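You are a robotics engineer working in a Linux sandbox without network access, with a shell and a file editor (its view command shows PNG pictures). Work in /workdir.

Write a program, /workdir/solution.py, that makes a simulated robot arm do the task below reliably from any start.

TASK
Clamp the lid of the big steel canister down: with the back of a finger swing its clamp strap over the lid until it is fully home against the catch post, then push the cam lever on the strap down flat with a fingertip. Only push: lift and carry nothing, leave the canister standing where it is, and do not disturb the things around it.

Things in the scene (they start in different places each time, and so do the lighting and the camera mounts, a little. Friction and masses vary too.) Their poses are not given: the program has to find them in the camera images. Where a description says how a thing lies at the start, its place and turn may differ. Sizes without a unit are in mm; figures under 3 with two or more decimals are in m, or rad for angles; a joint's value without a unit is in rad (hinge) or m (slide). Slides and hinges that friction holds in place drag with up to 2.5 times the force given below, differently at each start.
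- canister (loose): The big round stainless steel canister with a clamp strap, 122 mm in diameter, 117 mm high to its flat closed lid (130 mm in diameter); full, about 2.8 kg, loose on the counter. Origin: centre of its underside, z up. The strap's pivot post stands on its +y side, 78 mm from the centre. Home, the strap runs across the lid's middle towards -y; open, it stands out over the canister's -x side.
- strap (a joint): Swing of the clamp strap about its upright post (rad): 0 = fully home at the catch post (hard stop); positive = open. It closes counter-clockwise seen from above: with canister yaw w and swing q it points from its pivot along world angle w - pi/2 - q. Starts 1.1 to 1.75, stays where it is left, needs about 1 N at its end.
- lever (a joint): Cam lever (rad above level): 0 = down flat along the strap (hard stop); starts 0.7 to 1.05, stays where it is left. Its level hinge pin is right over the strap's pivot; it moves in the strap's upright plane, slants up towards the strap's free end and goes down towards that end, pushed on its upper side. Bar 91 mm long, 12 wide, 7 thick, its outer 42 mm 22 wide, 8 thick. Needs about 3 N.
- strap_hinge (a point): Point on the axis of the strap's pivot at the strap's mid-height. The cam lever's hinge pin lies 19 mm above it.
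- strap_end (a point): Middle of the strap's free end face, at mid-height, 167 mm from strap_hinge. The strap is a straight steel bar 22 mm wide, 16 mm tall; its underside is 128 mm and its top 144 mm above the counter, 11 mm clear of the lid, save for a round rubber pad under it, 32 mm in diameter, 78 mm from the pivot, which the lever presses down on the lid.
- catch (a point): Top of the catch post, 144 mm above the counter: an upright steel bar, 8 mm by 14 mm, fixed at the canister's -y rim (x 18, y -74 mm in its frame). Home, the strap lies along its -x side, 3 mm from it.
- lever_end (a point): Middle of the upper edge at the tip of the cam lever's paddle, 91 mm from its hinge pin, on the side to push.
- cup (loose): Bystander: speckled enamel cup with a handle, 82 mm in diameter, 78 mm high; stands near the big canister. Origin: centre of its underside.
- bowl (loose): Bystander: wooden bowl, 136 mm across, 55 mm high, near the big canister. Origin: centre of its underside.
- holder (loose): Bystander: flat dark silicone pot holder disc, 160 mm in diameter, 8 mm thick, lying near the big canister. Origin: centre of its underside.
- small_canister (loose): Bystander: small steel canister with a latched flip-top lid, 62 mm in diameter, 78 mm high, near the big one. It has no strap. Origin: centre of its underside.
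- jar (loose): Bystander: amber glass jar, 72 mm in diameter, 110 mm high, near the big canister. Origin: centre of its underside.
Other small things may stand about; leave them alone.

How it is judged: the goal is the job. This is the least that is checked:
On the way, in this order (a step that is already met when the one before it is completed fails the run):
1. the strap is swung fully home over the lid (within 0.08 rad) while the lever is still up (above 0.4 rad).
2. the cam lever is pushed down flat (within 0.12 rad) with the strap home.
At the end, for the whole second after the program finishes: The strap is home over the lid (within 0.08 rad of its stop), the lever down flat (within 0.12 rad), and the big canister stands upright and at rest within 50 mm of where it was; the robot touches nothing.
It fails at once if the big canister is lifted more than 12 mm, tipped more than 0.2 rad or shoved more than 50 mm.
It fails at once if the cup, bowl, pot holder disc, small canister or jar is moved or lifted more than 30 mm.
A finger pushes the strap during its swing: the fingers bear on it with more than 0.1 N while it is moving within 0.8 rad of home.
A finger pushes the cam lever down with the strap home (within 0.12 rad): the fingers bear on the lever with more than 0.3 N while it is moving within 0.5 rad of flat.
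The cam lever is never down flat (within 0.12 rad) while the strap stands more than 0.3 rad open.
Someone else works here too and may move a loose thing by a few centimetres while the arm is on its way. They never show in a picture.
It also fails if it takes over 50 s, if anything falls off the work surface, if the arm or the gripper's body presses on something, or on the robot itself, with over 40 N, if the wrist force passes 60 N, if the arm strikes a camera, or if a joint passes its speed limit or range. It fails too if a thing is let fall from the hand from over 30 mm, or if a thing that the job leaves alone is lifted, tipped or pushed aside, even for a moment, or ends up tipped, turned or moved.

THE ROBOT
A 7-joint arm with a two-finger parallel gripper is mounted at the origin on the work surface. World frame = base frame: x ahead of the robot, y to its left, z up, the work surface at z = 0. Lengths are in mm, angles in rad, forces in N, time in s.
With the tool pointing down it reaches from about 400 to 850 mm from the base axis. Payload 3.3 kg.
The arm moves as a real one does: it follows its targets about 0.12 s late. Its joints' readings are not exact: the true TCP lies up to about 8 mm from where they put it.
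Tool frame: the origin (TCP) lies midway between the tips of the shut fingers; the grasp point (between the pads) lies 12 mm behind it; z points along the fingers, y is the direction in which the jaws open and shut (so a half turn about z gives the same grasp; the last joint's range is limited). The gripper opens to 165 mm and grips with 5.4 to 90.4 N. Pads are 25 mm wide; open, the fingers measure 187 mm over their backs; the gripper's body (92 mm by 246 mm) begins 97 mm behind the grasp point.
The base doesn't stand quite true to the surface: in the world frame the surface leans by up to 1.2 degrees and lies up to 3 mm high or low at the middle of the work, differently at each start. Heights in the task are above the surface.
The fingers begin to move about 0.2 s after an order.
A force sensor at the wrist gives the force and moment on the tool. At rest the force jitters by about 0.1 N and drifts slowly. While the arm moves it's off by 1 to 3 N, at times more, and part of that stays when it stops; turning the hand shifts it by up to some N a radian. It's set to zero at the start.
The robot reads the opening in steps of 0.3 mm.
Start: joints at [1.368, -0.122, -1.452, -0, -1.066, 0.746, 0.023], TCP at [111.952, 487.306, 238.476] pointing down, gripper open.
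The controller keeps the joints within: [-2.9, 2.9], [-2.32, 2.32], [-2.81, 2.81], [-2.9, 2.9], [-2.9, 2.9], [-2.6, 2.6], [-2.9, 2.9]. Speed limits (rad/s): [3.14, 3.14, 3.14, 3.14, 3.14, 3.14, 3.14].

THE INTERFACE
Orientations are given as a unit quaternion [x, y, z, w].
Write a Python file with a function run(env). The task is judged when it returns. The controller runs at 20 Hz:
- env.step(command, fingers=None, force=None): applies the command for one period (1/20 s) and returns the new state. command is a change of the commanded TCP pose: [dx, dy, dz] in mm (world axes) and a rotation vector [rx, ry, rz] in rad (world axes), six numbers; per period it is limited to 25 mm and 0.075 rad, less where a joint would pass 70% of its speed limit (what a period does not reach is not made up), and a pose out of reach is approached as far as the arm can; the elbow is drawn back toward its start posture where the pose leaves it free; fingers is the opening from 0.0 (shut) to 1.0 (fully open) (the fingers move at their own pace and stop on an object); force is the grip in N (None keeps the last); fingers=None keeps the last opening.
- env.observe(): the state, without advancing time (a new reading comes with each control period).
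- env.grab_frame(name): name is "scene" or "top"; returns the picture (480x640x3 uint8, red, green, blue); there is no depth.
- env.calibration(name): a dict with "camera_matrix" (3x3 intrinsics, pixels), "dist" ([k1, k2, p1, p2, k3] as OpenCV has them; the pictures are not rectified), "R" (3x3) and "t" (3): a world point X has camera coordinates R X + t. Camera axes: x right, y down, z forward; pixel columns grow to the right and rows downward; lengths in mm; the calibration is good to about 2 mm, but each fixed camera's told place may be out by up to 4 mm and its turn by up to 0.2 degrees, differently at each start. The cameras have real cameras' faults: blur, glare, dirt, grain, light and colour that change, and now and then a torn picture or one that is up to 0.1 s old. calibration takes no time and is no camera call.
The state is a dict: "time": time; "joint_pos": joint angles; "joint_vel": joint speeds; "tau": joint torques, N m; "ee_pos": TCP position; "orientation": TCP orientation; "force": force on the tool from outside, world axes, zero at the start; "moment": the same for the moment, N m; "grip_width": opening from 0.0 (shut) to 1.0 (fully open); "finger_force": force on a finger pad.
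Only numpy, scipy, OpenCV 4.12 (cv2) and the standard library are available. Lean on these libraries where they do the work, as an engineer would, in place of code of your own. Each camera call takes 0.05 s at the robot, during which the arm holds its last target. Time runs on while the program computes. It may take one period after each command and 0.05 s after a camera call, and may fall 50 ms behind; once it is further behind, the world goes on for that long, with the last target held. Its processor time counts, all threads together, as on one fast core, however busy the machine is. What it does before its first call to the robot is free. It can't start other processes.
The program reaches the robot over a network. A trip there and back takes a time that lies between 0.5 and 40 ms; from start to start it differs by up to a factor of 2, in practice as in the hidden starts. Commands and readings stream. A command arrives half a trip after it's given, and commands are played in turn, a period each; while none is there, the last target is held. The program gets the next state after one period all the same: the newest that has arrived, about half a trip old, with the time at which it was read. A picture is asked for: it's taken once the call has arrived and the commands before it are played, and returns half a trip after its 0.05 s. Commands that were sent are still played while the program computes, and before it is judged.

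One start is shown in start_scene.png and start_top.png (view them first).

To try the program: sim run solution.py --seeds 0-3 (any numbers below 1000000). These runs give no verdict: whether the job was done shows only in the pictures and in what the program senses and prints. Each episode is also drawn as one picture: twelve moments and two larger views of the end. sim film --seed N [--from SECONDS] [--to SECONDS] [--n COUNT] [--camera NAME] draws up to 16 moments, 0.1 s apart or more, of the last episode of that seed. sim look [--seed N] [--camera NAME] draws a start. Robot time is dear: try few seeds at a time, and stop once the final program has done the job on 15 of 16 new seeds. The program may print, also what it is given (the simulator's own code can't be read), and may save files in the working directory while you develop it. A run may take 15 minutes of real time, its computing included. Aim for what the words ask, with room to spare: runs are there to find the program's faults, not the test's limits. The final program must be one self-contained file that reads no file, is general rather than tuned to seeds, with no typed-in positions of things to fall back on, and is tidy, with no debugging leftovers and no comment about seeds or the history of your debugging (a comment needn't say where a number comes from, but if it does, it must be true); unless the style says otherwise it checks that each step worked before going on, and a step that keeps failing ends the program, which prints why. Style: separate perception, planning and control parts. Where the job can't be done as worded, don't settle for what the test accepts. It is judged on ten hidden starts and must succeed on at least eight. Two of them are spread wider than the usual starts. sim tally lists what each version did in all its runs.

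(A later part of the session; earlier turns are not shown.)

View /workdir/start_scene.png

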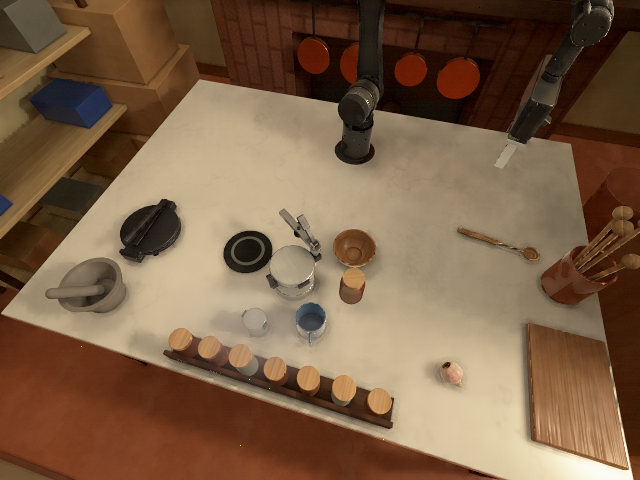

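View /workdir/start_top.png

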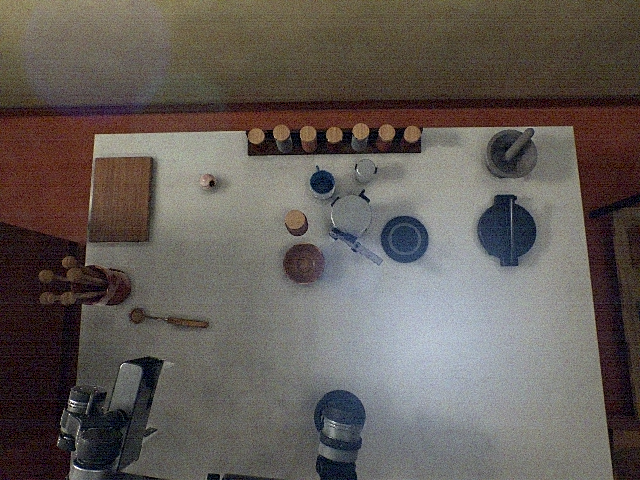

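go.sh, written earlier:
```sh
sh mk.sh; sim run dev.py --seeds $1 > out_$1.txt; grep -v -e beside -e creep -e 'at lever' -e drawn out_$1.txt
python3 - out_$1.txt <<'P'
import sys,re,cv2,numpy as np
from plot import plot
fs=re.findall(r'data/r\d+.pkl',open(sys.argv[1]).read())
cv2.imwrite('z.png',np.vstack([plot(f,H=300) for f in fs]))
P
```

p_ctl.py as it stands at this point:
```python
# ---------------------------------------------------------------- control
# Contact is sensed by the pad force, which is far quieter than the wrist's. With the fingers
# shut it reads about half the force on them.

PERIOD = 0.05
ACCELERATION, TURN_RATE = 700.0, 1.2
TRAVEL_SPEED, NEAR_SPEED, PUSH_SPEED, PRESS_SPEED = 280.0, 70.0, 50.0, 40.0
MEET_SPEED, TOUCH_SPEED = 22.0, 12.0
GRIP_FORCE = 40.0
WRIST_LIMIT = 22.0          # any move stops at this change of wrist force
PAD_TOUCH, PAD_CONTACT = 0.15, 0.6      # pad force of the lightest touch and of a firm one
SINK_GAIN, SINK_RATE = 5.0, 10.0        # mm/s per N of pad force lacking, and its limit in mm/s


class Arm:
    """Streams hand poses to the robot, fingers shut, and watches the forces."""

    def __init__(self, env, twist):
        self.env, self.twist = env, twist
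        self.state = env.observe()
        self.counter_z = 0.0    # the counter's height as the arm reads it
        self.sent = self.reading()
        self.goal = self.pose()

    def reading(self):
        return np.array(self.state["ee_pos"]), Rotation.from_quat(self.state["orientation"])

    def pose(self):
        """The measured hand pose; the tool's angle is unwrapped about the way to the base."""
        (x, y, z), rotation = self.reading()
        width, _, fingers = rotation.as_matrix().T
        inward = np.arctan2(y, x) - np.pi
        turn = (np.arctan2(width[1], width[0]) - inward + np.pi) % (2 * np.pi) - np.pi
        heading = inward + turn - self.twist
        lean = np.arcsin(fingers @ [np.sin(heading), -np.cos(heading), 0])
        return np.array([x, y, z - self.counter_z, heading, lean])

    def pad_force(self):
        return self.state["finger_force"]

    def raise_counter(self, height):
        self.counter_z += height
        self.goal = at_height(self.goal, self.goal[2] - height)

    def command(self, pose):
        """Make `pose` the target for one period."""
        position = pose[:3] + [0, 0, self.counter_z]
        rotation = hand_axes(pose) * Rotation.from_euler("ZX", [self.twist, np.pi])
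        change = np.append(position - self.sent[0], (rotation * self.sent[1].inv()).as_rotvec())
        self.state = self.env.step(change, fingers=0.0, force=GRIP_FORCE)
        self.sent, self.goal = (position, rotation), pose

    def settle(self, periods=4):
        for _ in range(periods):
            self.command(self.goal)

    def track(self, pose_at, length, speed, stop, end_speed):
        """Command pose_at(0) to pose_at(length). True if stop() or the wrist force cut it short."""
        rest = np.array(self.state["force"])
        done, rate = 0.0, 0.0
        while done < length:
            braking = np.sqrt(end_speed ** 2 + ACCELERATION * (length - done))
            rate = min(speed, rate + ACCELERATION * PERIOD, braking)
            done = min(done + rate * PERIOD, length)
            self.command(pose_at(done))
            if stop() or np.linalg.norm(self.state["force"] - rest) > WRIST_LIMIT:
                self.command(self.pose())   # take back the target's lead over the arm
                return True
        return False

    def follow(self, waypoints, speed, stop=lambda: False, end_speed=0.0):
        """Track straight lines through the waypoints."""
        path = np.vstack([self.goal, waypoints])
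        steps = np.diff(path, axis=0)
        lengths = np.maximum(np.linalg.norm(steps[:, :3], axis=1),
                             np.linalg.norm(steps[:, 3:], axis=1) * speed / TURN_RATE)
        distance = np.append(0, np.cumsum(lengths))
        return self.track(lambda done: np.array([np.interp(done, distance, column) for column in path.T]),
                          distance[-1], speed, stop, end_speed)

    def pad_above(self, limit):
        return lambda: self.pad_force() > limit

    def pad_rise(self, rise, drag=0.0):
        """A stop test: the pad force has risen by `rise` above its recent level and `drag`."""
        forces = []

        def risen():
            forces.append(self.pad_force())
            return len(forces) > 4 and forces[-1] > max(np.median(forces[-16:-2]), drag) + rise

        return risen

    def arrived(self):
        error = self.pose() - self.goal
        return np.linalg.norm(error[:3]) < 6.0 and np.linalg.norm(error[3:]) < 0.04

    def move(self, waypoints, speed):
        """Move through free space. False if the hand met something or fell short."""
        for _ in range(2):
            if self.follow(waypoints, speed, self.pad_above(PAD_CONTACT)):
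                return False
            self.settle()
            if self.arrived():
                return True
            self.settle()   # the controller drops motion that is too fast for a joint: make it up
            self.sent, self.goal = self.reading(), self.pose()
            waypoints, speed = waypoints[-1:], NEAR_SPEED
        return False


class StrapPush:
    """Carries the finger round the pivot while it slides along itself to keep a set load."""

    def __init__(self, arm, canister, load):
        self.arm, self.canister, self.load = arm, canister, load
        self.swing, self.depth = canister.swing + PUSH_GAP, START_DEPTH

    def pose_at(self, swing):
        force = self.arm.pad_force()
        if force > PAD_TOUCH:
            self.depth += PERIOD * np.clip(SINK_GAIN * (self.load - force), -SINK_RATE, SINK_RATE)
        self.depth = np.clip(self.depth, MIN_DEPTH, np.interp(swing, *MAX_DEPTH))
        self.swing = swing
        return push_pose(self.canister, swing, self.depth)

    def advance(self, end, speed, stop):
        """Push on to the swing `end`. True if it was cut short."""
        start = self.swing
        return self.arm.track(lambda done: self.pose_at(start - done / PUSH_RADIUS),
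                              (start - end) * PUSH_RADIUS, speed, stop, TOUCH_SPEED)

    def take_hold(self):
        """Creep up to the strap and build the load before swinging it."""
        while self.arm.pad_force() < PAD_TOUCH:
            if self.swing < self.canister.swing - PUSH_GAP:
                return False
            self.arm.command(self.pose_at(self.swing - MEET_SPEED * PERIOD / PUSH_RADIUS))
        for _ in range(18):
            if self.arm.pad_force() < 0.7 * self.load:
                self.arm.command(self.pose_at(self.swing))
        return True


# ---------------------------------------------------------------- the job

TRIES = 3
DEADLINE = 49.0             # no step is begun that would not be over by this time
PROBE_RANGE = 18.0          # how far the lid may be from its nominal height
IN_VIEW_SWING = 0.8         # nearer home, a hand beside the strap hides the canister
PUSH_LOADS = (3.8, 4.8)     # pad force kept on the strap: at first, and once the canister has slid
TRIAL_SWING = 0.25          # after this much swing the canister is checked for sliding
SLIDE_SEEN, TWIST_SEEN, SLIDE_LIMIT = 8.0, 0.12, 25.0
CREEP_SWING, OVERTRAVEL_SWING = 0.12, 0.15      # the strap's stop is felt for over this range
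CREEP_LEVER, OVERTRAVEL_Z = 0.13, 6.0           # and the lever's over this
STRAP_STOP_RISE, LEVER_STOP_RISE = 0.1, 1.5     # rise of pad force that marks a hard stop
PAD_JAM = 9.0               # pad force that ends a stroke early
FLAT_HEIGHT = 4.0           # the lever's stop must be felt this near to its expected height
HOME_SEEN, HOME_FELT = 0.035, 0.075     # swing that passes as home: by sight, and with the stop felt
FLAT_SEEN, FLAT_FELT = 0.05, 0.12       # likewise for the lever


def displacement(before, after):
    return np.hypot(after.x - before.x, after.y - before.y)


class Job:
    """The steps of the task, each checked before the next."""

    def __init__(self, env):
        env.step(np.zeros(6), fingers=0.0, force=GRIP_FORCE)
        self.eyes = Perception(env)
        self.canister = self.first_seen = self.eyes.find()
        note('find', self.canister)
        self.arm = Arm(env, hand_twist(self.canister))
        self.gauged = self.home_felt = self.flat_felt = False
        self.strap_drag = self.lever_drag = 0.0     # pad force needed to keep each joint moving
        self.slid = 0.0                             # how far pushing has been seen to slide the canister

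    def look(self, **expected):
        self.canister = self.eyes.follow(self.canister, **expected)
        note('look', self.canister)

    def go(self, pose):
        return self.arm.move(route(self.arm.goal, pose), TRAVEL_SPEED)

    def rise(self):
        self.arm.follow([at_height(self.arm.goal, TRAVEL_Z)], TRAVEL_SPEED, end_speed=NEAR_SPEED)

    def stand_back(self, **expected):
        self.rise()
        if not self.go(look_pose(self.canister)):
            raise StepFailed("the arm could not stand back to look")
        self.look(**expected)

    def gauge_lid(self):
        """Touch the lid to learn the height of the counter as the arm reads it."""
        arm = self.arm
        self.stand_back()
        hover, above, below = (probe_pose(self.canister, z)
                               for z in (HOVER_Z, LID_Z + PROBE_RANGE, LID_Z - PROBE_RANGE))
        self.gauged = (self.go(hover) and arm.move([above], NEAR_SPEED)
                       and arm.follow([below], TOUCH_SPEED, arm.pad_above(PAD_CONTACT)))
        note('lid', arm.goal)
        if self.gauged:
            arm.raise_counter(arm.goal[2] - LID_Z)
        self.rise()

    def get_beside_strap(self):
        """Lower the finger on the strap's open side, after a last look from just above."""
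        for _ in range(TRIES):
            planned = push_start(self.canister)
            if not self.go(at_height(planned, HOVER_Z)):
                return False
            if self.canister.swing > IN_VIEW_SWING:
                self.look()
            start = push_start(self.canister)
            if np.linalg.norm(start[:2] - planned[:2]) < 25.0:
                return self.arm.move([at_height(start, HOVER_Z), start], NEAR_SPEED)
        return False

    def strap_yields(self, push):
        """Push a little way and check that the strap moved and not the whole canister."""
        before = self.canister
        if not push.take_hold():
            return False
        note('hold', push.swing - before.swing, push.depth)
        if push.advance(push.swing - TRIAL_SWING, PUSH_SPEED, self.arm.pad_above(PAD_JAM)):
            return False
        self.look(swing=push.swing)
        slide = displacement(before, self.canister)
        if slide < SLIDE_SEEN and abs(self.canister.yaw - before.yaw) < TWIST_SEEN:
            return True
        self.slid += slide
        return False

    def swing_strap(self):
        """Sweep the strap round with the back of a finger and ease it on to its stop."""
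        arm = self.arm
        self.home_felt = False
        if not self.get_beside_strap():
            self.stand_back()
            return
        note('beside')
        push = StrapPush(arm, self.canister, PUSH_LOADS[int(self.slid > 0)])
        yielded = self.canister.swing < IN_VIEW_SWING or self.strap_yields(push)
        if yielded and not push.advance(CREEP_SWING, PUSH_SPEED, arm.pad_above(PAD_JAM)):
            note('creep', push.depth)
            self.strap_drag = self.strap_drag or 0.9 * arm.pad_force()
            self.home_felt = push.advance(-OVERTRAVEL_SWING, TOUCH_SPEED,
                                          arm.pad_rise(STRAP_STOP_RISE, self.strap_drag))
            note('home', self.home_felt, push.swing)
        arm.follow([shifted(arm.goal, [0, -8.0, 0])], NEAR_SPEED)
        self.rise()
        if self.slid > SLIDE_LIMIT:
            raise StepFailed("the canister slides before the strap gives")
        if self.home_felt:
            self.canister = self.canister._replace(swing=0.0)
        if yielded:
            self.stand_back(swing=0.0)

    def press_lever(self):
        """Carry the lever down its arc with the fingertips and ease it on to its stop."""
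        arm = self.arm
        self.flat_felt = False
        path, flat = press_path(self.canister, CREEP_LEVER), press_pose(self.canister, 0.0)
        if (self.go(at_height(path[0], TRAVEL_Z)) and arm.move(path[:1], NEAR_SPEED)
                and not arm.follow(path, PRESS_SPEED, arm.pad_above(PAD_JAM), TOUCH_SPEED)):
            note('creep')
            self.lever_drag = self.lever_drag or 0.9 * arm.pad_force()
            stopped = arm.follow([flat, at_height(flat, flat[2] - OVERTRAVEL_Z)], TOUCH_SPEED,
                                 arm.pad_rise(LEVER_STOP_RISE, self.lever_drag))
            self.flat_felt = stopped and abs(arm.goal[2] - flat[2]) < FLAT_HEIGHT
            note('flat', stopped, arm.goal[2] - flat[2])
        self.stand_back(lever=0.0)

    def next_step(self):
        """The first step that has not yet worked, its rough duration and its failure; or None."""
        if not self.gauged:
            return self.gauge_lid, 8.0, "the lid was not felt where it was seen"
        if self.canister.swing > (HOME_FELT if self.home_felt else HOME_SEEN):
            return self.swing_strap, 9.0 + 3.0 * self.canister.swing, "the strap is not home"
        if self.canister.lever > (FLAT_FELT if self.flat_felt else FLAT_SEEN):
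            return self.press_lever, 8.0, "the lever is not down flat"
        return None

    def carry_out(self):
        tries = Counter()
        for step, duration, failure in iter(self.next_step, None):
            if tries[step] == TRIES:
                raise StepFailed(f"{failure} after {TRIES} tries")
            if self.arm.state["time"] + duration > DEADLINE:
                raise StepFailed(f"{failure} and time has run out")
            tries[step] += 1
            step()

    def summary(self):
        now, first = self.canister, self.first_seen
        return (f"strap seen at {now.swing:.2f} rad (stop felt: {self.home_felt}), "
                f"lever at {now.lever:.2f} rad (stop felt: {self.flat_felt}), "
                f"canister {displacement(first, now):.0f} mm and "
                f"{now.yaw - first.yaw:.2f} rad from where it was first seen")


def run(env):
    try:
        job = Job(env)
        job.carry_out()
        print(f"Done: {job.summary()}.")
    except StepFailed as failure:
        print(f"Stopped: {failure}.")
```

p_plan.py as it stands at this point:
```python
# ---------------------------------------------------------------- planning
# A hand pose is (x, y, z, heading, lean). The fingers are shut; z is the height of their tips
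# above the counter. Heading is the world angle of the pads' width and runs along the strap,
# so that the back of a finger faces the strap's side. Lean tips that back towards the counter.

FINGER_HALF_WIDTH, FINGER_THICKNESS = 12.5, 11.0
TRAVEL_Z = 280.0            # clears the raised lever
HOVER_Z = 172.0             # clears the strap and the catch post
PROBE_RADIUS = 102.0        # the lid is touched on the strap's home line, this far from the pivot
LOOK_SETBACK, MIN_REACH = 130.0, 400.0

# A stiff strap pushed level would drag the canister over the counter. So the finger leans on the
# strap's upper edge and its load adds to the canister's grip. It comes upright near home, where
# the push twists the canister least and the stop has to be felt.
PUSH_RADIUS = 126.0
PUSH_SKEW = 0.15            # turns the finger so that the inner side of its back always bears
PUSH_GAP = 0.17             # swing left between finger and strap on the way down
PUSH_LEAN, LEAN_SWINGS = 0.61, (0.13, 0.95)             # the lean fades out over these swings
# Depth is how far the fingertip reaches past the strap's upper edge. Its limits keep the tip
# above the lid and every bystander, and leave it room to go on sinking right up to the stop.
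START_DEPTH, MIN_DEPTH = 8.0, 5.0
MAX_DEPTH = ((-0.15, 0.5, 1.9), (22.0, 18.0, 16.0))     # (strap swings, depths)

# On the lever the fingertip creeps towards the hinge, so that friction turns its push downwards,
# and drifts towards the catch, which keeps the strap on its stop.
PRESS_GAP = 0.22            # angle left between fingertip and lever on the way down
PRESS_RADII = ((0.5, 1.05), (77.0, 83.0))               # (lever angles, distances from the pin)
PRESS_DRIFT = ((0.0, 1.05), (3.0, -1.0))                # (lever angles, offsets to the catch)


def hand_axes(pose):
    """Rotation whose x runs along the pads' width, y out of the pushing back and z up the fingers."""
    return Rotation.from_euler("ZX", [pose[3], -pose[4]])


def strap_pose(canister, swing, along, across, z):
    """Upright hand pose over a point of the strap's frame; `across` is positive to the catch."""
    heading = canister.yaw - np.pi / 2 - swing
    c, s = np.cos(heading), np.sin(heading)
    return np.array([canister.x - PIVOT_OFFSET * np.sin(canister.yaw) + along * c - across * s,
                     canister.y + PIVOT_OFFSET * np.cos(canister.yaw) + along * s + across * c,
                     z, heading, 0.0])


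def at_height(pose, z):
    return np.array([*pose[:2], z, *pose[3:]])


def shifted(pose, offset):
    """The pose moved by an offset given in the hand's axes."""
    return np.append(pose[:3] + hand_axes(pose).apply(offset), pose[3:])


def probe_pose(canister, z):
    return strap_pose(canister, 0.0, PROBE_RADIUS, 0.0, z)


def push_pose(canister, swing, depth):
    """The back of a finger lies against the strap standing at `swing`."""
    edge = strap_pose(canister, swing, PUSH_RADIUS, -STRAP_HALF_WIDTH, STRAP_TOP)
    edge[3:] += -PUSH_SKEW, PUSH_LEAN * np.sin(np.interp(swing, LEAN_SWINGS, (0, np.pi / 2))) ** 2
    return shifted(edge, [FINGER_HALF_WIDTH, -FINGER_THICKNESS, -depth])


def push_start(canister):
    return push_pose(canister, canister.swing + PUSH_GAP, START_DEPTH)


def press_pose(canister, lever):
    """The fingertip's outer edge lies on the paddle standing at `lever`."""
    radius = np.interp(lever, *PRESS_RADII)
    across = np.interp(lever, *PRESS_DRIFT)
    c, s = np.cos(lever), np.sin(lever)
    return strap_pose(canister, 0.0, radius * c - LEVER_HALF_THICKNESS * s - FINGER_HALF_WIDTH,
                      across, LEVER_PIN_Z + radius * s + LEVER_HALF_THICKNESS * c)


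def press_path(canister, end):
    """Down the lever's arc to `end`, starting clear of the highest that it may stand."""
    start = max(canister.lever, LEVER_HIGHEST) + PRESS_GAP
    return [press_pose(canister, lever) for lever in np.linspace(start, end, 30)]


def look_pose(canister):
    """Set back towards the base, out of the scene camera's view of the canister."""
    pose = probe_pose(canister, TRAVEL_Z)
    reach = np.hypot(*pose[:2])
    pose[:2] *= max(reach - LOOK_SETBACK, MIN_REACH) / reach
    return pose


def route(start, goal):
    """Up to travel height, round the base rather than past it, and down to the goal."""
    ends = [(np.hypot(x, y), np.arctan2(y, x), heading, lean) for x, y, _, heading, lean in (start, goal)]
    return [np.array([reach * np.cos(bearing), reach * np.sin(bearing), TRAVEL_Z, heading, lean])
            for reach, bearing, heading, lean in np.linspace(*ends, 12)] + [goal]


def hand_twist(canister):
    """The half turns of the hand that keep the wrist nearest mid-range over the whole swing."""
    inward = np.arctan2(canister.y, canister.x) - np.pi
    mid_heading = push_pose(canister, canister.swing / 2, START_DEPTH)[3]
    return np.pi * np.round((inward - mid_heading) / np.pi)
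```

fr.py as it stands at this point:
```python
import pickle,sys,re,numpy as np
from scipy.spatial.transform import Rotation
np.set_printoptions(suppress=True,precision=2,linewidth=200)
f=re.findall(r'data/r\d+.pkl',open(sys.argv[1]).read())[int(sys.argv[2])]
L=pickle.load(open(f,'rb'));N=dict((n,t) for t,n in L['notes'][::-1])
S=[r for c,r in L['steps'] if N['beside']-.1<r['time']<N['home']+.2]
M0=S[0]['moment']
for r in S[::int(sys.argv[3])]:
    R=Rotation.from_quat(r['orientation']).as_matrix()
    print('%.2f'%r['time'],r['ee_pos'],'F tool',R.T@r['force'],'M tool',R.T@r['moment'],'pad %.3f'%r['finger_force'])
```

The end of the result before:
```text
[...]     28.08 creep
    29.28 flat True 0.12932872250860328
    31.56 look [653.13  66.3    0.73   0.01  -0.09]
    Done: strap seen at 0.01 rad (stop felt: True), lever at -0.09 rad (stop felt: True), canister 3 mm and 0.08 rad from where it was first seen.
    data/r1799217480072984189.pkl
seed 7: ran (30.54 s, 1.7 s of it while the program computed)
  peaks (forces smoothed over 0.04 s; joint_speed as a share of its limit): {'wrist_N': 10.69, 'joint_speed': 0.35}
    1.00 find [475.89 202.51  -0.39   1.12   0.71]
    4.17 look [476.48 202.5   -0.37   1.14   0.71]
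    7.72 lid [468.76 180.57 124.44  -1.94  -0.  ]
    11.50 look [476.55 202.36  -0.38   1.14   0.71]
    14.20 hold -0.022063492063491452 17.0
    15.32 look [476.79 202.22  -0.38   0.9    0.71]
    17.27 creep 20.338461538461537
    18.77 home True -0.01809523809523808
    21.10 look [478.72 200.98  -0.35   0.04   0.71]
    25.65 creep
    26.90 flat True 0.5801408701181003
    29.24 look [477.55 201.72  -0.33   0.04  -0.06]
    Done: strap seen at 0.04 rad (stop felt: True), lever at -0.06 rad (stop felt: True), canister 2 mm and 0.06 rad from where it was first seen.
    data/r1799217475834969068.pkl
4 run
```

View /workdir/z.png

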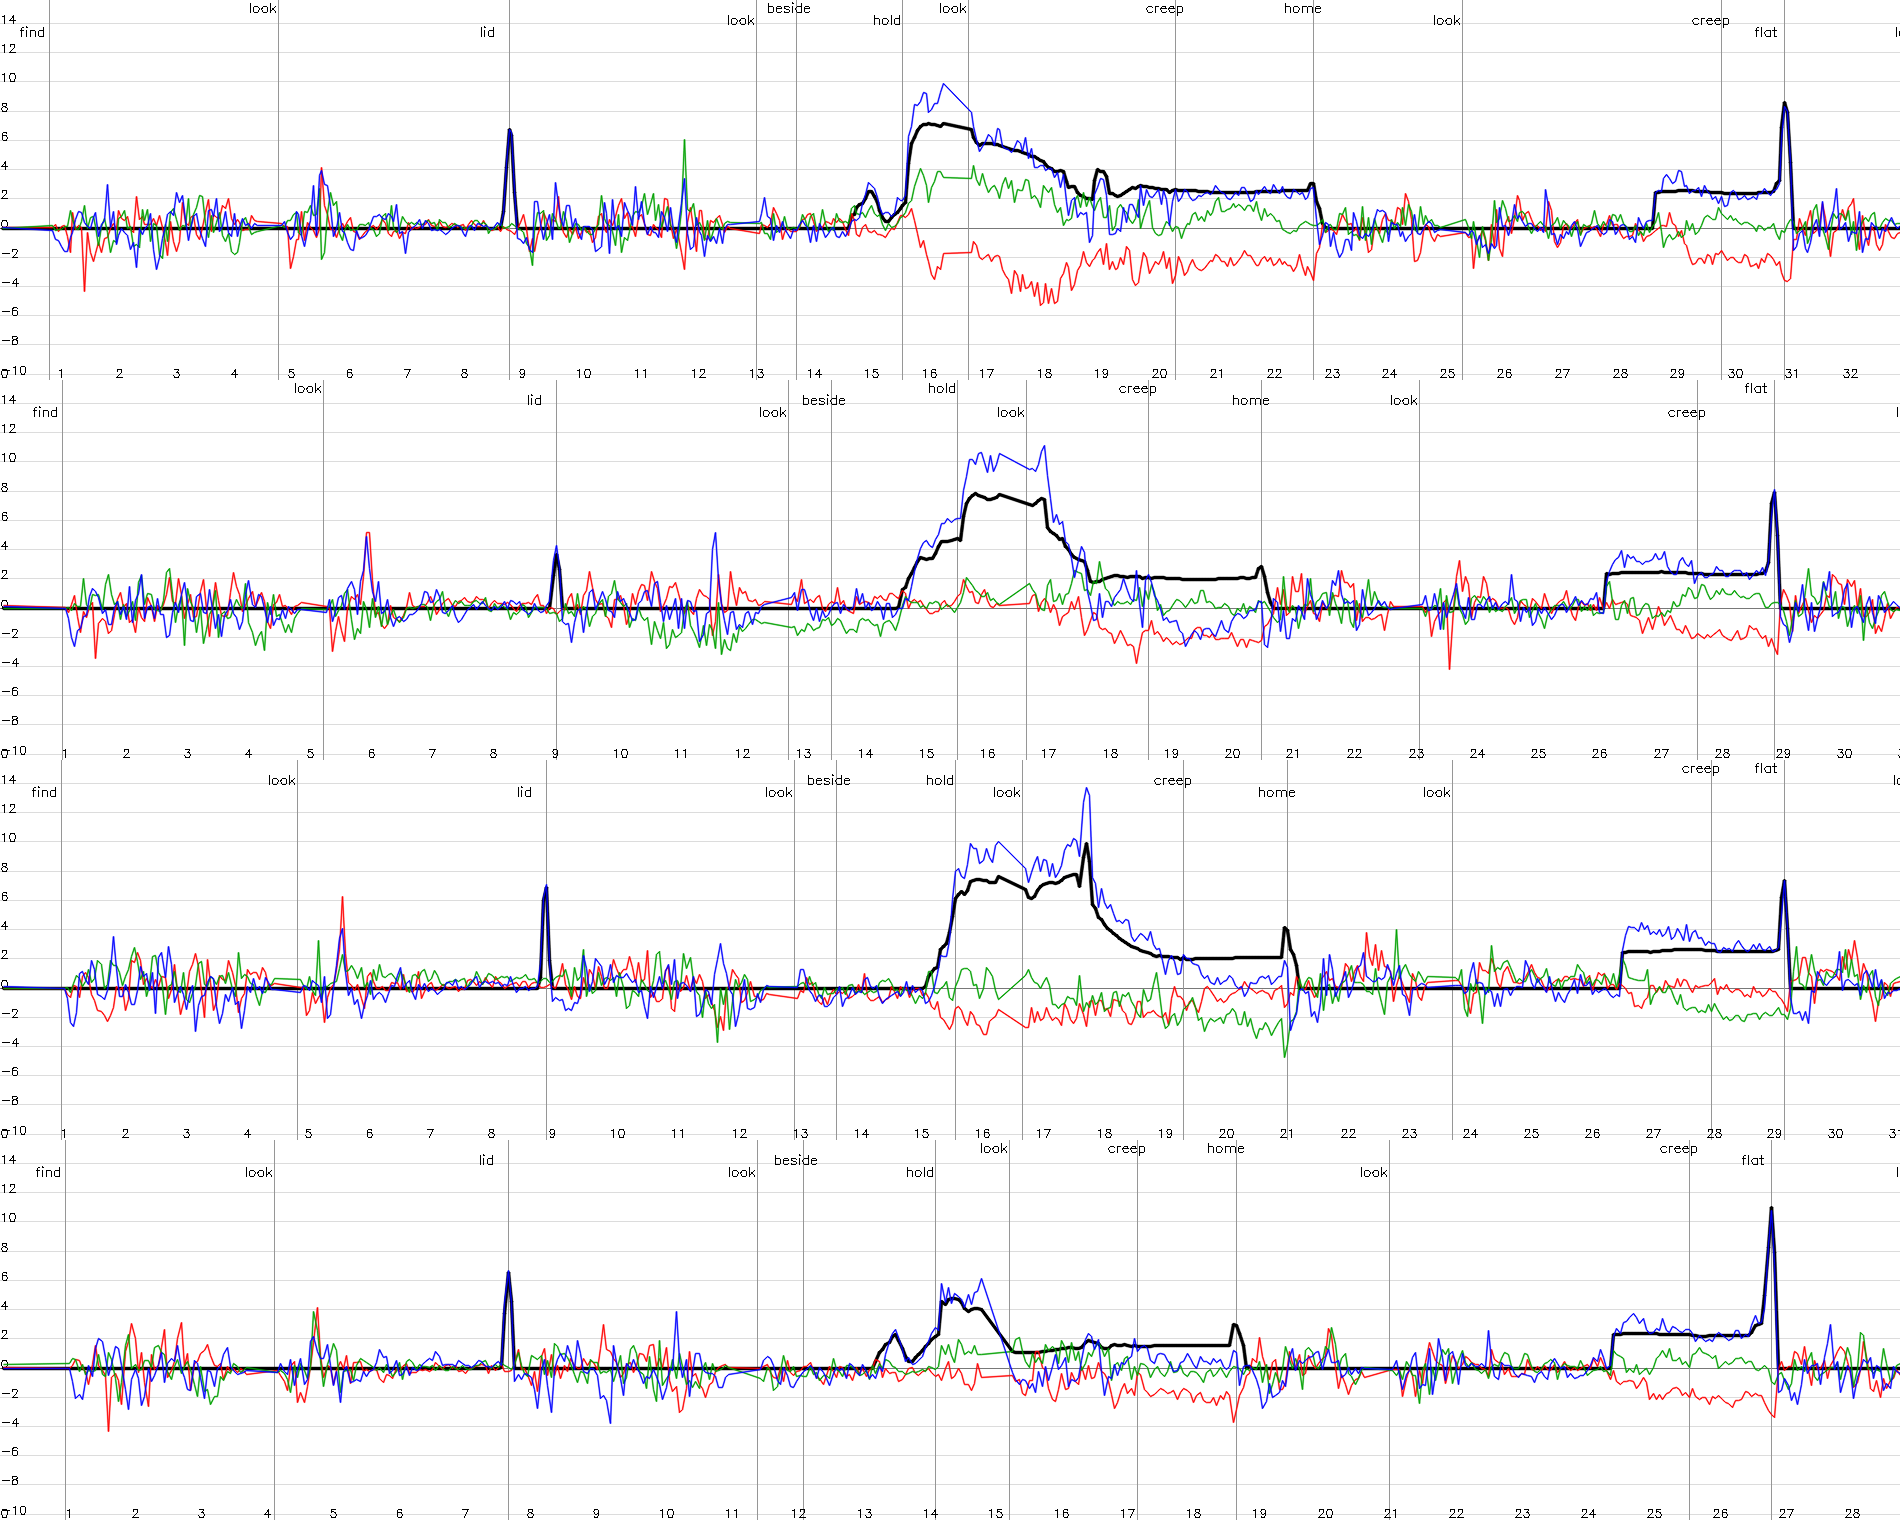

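```bash
cd /workdir; python3 - <<'E'
s=open('p_ctl.py').read()
a=s.index('class StrapPush');b=s.index('# ---------------------------------------------------------------- the job')
s=s[:a]+'''class StrapPush:
    """Carries the finger round the pivot while it slides along itself to keep a set load."""

    def __init__(self, arm, canister, load):
        self.arm, self.canister, self.load = arm, canister, load
        self.swing, self.depth = canister.swing + PUSH_GAP, START_DEPTH

    def pose_at(self, swing, sink_rate=SINK_SLOW):
        force = self.arm.pad_force()
        if force > PAD_TOUCH:
            self.depth += PERIOD * np.clip(SINK_GAIN * (self.load - force), -SINK_FAST, sink_rate)
        self.depth = np.clip(self.depth, MIN_DEPTH, np.interp(swing, *MAX_DEPTH))
        self.swing = swing
        return push_pose(self.canister, swing, self.depth)

    def advance(self, end, speed, stop):
        """Push on to the swing `end`. True if it was cut short."""
        start = self.swing
        return self.arm.track(lambda done: self.pose_at(start - done / PUSH_RADIUS),
                              (start - end) * PUSH_RADIUS, speed, stop, TOUCH_SPEED)

    def take_hold(self):
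        """Creep up to the strap and build the load. False if the strap is not met."""
        touching = 0.0
        while touching < LOAD_TIME and self.arm.pad_force() < 0.7 * self.load:
            if self.swing < self.canister.swing - 1.5 * PUSH_GAP:
                return touching > 0
            self.arm.command(self.pose_at(self.swing - MEET_SPEED * PERIOD / PUSH_RADIUS, SINK_FAST))
            touching += PERIOD * (self.arm.pad_force() > PAD_TOUCH)
        return True


'''+s[b:]
a=s.index('SINK_GAIN, SINK_RATE');b=s.index('\n',a)
s=s[:a]+'''SINK_GAIN = 5.0             # mm/s that the finger sinks per N of pad force lacking
SINK_FAST, SINK_SLOW = 10.0, 2.5        # limits on that, while taking hold and while swinging
LOAD_TIME = 0.4'''+s[b:]
s=s.replace("MEET_SPEED, TOUCH_SPEED = 22.0","MEET_SPEED, TOUCH_SPEED = 20.0").replace("TRIAL_SWING = 0.25 ","TRIAL_SWING = 0.22 ").replace("= 8.0, 0.12, 25.0","= 10.0, 0.15, 28.0").replace("OVERTRAVEL_SWING = 0.12, 0.15","OVERTRAVEL_SWING = 0.12, 0.17")
open('p_ctl.py','w').write(s)
s=open('p_plan.py').read()
s=s.replace("((-0.15, 0.5, 1.9), (22.0, 18.0, 16.0))","((-0.17, 0.4, 1.9), (22.5, 18.0, 16.0))")
open('p_plan.py','w').write(s)
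E
sh go.sh 102,10,8,103
```

View /workdir/z.png

```text
seed 102: ran (33.75 s, 1.68 s of it while the program computed)
  peaks (forces smoothed over 0.04 s; joint_speed as a share of its limit): {'wrist_N': 10.41, 'joint_speed': 0.41}
    0.87 find [601.12 -24.08  -0.32   1.72   0.8 ]
    4.84 look [602.72 -23.38  -0.27   1.75   0.8 ]
    8.84 lid [597.1  -46.88 118.96  -1.84  -0.  ]
    13.13 look [600.93 -24.11  -0.26   1.77   0.8 ]
    15.28 hold -0.06015873015872941 11.753786835134086
    16.29 look [600.91 -24.56  -0.28   1.53   0.8 ]
    19.79 creep 19.873629874802894
    21.64 home True -0.05142857142857138
    24.31 look [605.13 -25.36  -0.24   0.03   0.8 ]
    28.86 creep
    29.96 flat True 0.316073586914456
    32.39 look [604.9  -26.11  -0.25   0.02  -0.03]
    Done: strap seen at 0.02 rad (stop felt: True), lever at -0.03 rad (stop felt: True), canister 4 mm and 0.07 rad from where it was first seen.
    data/r1799217578226520527.pkl
seed 10: ran (34.33 s, 2.14 s of it while the program computed)
  peaks (forces smoothed over 0.04 s; joint_speed as a share of its limit): {'wrist_N': 9.86, 'joint_speed': 0.39}
    1.47 find [ 584.71 -185.08   -0.64    1.67    0.9 ]
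    6.03 look [ 588.42 -182.3    -0.64    1.62    0.9 ]
    9.97 lid [ 575.89 -201.23  120.79   -2.22   -0.  ]
    14.08 look [ 587.14 -182.61   -0.64    1.64    0.9 ]
    16.33 hold -0.07603174603174523 11.819021797626242
    17.36 look [ 586.89 -184.71   -0.63    1.44    0.9 ]
    20.51 creep 19.92767211966246
    22.26 home True -0.041904761904761834
    24.79 look [ 586.18 -185.15   -0.63    0.      0.9 ]
    29.34 creep
    30.59 flat True -0.1906919557782203
    32.98 look [ 586.64 -184.42   -0.62    0.01    0.  ]
    Done: strap seen at 0.01 rad (stop felt: True), lever at 0.00 rad (stop felt: True), canister 2 mm and 0.02 rad from where it was first seen.
    data/r1799217592850317060.pkl
seed 8: ran (31.25 s, 1.72 s of it while the program computed)
  peaks (forces smoothed over 0.04 s; joint_speed as a share of its limit): {'wrist_N': 9.46, 'joint_speed': 0.38}
    0.96 find [626.55 239.67   0.08   1.14   0.77]
    4.46 look [629.11 238.96   0.12   1.19   0.77]
    8.41 lid [633.   215.55 120.47  -1.46   0.  ]
    12.23 look [629.32 238.89   0.12   1.19   0.77]
    14.53 hold -0.08396825396825314 11.83513518818565
    15.54 look [628.15 238.9    0.11   0.93   0.77]
    17.54 creep 18.214830214877633
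    19.24 home True -0.03714285714285717
    21.85 look [630.42 238.42   0.16   0.03   0.77]
    26.35 creep
    27.60 flat True -0.18449153610364988
    29.89 look [631.39 239.09   0.18   0.05  -0.09]
    Done: strap seen at 0.05 rad (stop felt: True), lever at -0.09 rad (stop felt: True), canister 5 mm and 0.10 rad from where it was first seen.
    data/r1799217590919087821.pkl
seed 103: ran (31.62 s, 1.4 s of it while the program computed)
  peaks (forces smoothed over 0.04 s; joint_speed as a share of its limit): {'wrist_N': 5.86, 'joint_speed': 0.34}
    0.94 find [ 614.87 -132.92    0.68    1.27    0.81]
    5.40 look [ 615.4  -132.35    0.7     1.28    0.81]
    9.40 lid [ 631.82 -150.19  119.85   -0.87    0.  ]
    13.27 look [ 615.55 -132.64    0.69    1.27    0.81]
    19.62 look [ 615.39 -132.79    0.68    1.27    0.81]
    25.86 look [ 615.36 -132.68    0.68    1.27    0.81]
    Stopped: the strap is not home after 3 tries.
    data/r1799217577233673210.pkl
4 run
```

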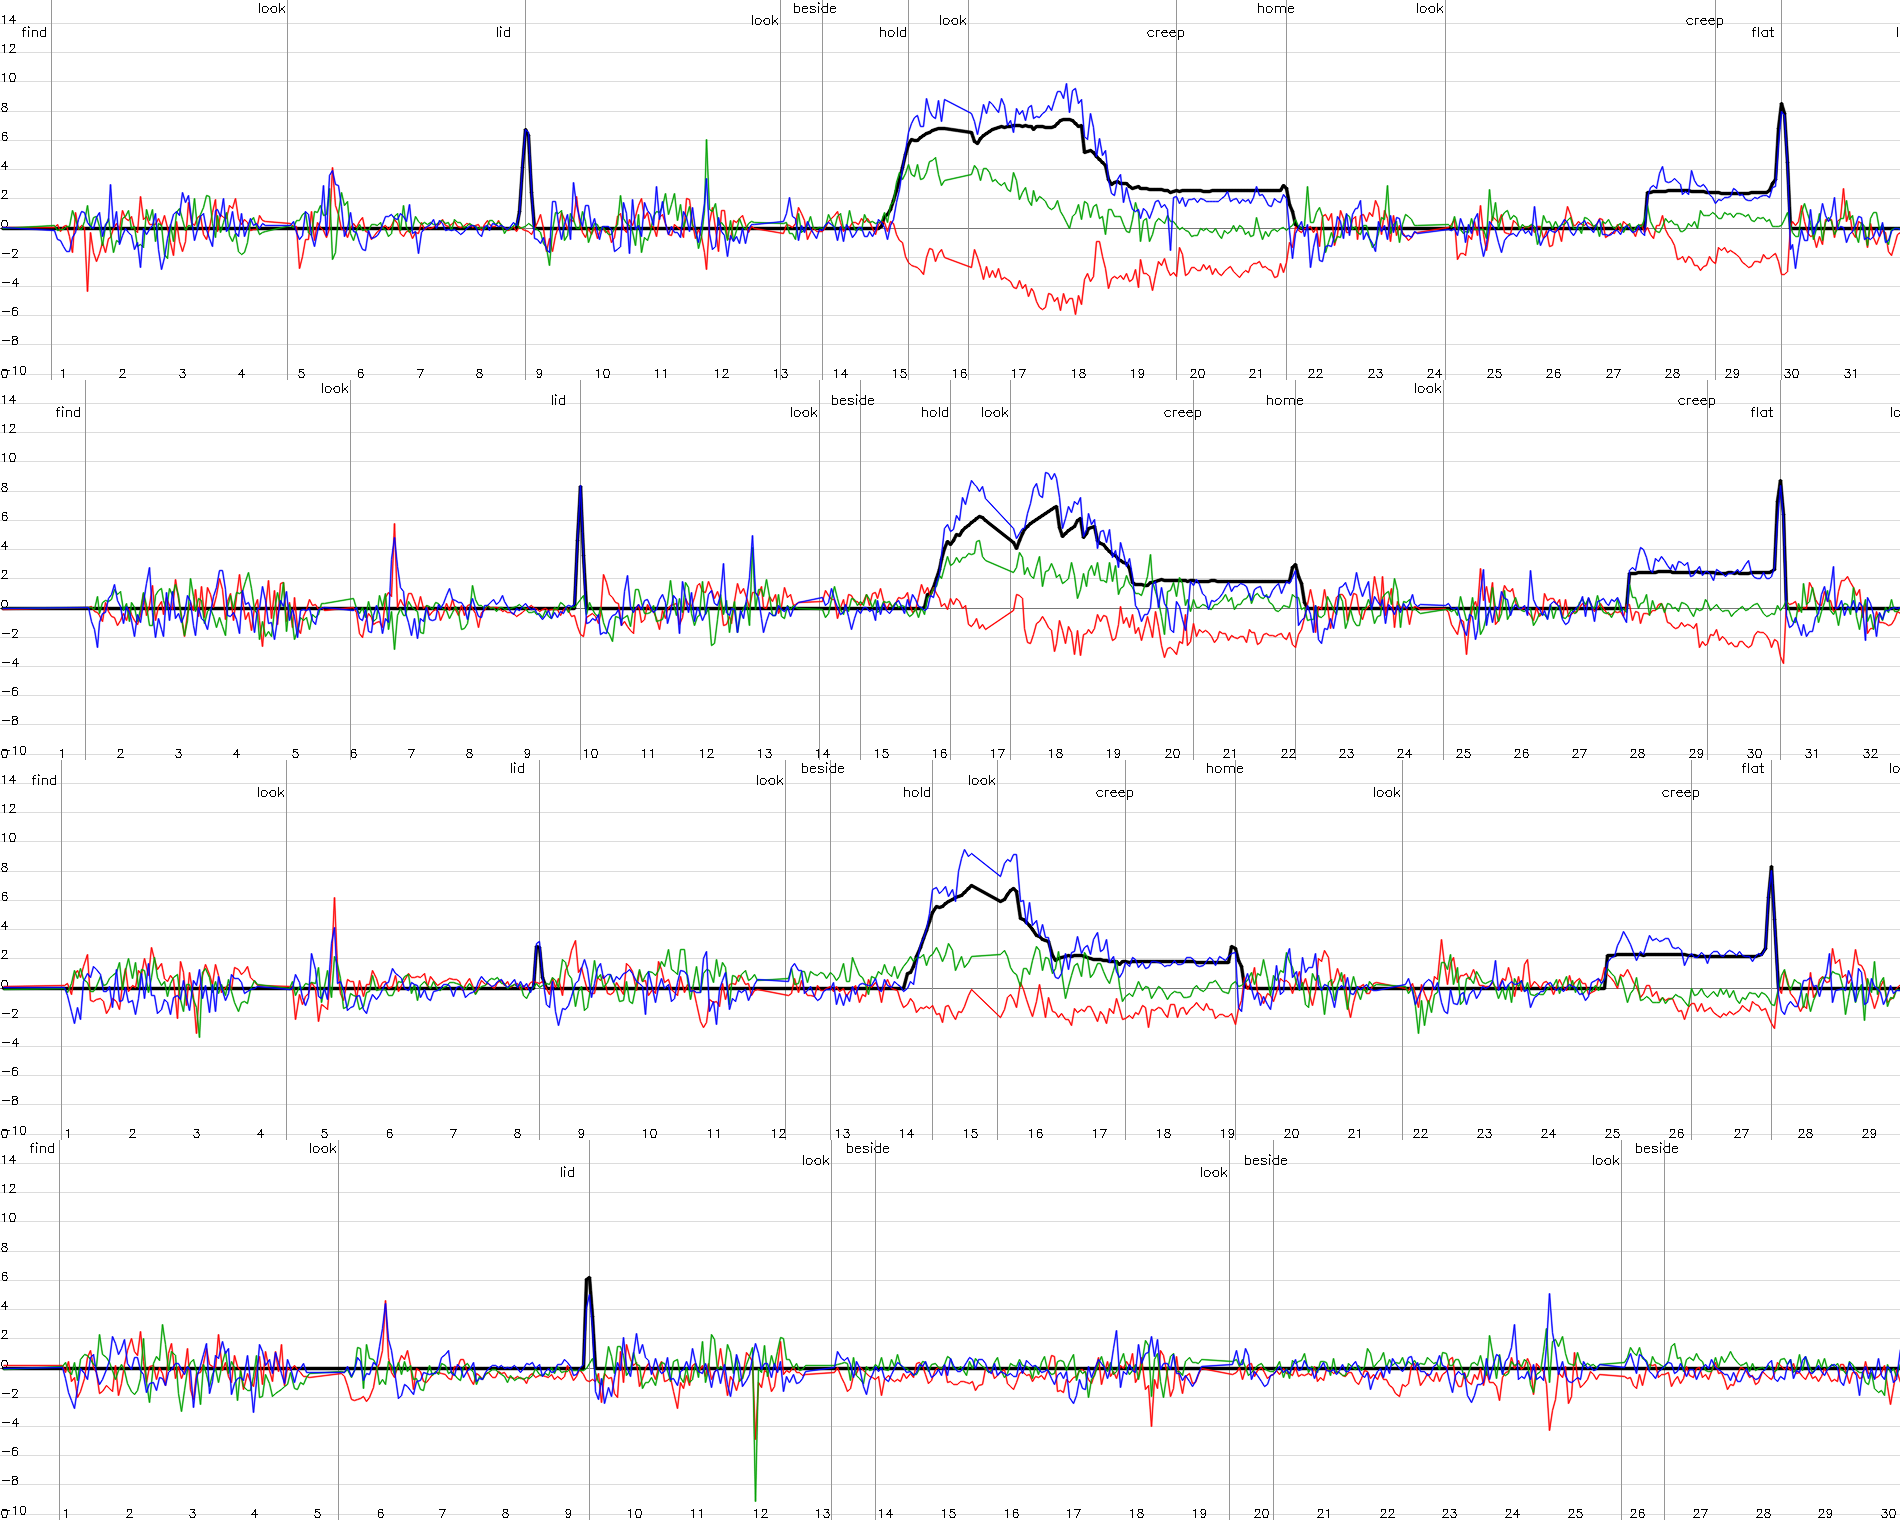

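```bash
cd /workdir; cat > chk.py <<'E'
import pickle,sys,re,cv2
from scipy.spatial.transform import Rotation as Ro
import numpy as np
np.set_printoptions(suppress=True,precision=2,linewidth=200)
for f in [f for a in sys.argv[1:] for f in re.findall(r'data/r\d+.pkl',open(a).read())]:
    L=pickle.load(open(f,'rb'));N=dict((n,t) for t,n in L['notes'][::-1]);cmd=L['steps'][0][1]['ee_pos'].copy();R=Ro.from_quat(L['steps'][0][1]['orientation']);print(f)
    for c,r in L['steps']:
        cmd=cmd+c[:3];R=Ro.from_rotvec(c[3:])*R;t=r['time']
        if any(abs(t-k)<.026 for k in(N['lid']-.4,N['beside'],N['beside']+.9)): print(' %.2f'%t,r['ee_pos'],r['ee_pos']-cmd,(Ro.from_quat(r['orientation'])*R.inv()).as_rotvec(),r['joint_pos'])
E
python3 chk.py out_102,10,8,103.txt out_102,0,1,7.txt; sim film --seed 103 --from 14 --to 17 --n 4
```

```text
data/r1799217578226520527.pkl
 8.44 [597.09 -47.02 122.63] [ 0.67 -0.47  2.65] [ 0. -0. -0.] [-0.06  0.13 -1.43  0.   -0.92  0.66 -1.36]
 13.83 [527.51 152.4  147.14] [ 0.61 -0.36  1.45] [-0.  0. -0.] [-0.11 -0.49 -2.06  0.5  -0.94  0.27  0.57]
 14.73 [515.71 139.78 146.9 ] [2.31 1.52 1.22] [-0.    0.   -0.02] [-0.21 -0.45 -2.04  0.56 -0.96  0.35  0.37]
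data/r1799217592850317060.pkl
 9.57 [ 575.89 -201.23  124.59] [1.87 0.28 3.98] [ 0. -0. -0.] [-0.32  0.16 -1.4   0.   -0.91  0.67 -1.24]
 14.78 [567.63   1.55 150.28] [1.81 0.17 2.74] [-0.    0.   -0.01] [-0.39 -0.42 -2.01  0.51 -0.92  0.29  0.54]
 15.68 [553.16  -7.78 150.11] [3.91 1.71 2.56] [-0.    0.   -0.02] [-0.47 -0.38 -1.98  0.57 -0.94  0.36  0.34]
data/r1799217590919087821.pkl
 8.01 [633.   215.56 124.44] [1.04 0.42 3.84] [ 0.  0. -0.] [ 0.34  0.31 -1.24  0.   -0.86  0.74 -1.34]
 12.93 [483.53 297.62 149.7 ] [0.96 0.54 2.48] [ 0.   -0.   -0.01] [ 0.06 -0.02 -1.68  0.61 -0.96  0.61 -0.14]
 13.83 [487.2  280.37 149.77] [0.49 2.67 2.55] [ 0.   -0.   -0.02] [ 0.04  0.06 -1.59  0.59 -0.98  0.68 -0.26]
data/r1799217577233673210.pkl
 9.00 [ 631.81 -150.18  123.98] [1.02 0.59 3.97] [-0. -0.  0.] [-0.21  0.26 -1.29 -0.   -0.88  0.71  0.66]
 13.97 [ 454.38 -153.07  149.16] [0.9  0.62 2.56] [0. 0. 0.] [-0.53  0.38 -1.19  0.25 -1.05  1.08  2.02]
 14.87 [ 465.53 -166.47  149.17] [-0.67  2.41  2.57] [-0.    0.   -0.01] [-0.49  0.45 -1.11  0.2  -1.04  1.13  1.92]
data/r1799217475521841757.pkl
 8.44 [597.09 -47.02 122.63] [ 0.67 -0.47  2.65] [ 0. -0. -0.] [-0.06  0.13 -1.43  0.   -0.92  0.66 -1.36]
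 13.83 [527.51 152.4  147.14] [ 0.61 -0.36  1.45] [-0.  0. -0.] [-0.11 -0.49 -2.06  0.5  -0.94  0.27  0.57]
 14.73 [514.61 138.44 146.91] [2.44 1.73 1.22] [-0.    0.   -0.02] [-0.22 -0.44 -2.03  0.57 -0.96  0.35  0.35]
data/r1799217476942219886.pkl
 8.68 [ 605.5  -136.26  126.3 ] [1.12 0.36 3.89] [ 0. -0. -0.] [-0.2   0.18 -1.37  0.   -0.9   0.68 -1.16]
 13.58 [548.44  24.16 151.85] [1.04 0.66 2.67] [-0. -0. -0.] [-0.47 -0.2  -1.83  0.61 -0.98  0.5   0.02]
 14.48 [539.4    7.21 151.86] [2.48 2.82 2.68] [-0.   -0.   -0.02] [-0.51 -0.12 -1.76  0.6  -1.    0.58 -0.13]
data/r1799217480072984189.pkl
 8.57 [668.22  47.08 122.64] [1.05 0.46 3.83] [ 0.  0. -0.] [ 0.09  0.31 -1.23  0.   -0.86  0.74 -2.16]
 13.73 [475.41  74.06 148.56] [1.09 0.51 2.46] [ 0. -0. -0.] [-0.29  0.13 -1.5   0.48 -1.05  0.85 -0.65]
 14.63 [484.9   56.55 148.42] [0.8  2.47 2.32] [ 0.   -0.   -0.02] [-0.27  0.23 -1.39  0.43 -1.05  0.91 -0.76]
data/r1799217475834969068.pkl
 7.32 [468.76 180.58 128.2 ] [1.04 0.42 4.  ] [ 0. -0.  0.] [ 0.39 -0.11 -1.65  0.   -1.01  0.59 -0.81]
 12.20 [373.46 316.7  153.93] [0.93 0.61 2.73] [-0. -0. -0.] [ 0.17 -0.6  -2.11  0.56 -1.05  0.33  0.4 ]
 13.10 [369.21 298.05 153.79] [1.49 3.22 2.59] [-0.   -0.   -0.02] [ 0.08 -0.54 -2.07  0.6  -1.07  0.42  0.18]
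picture: /workdir/pics/part_1_103.png
```

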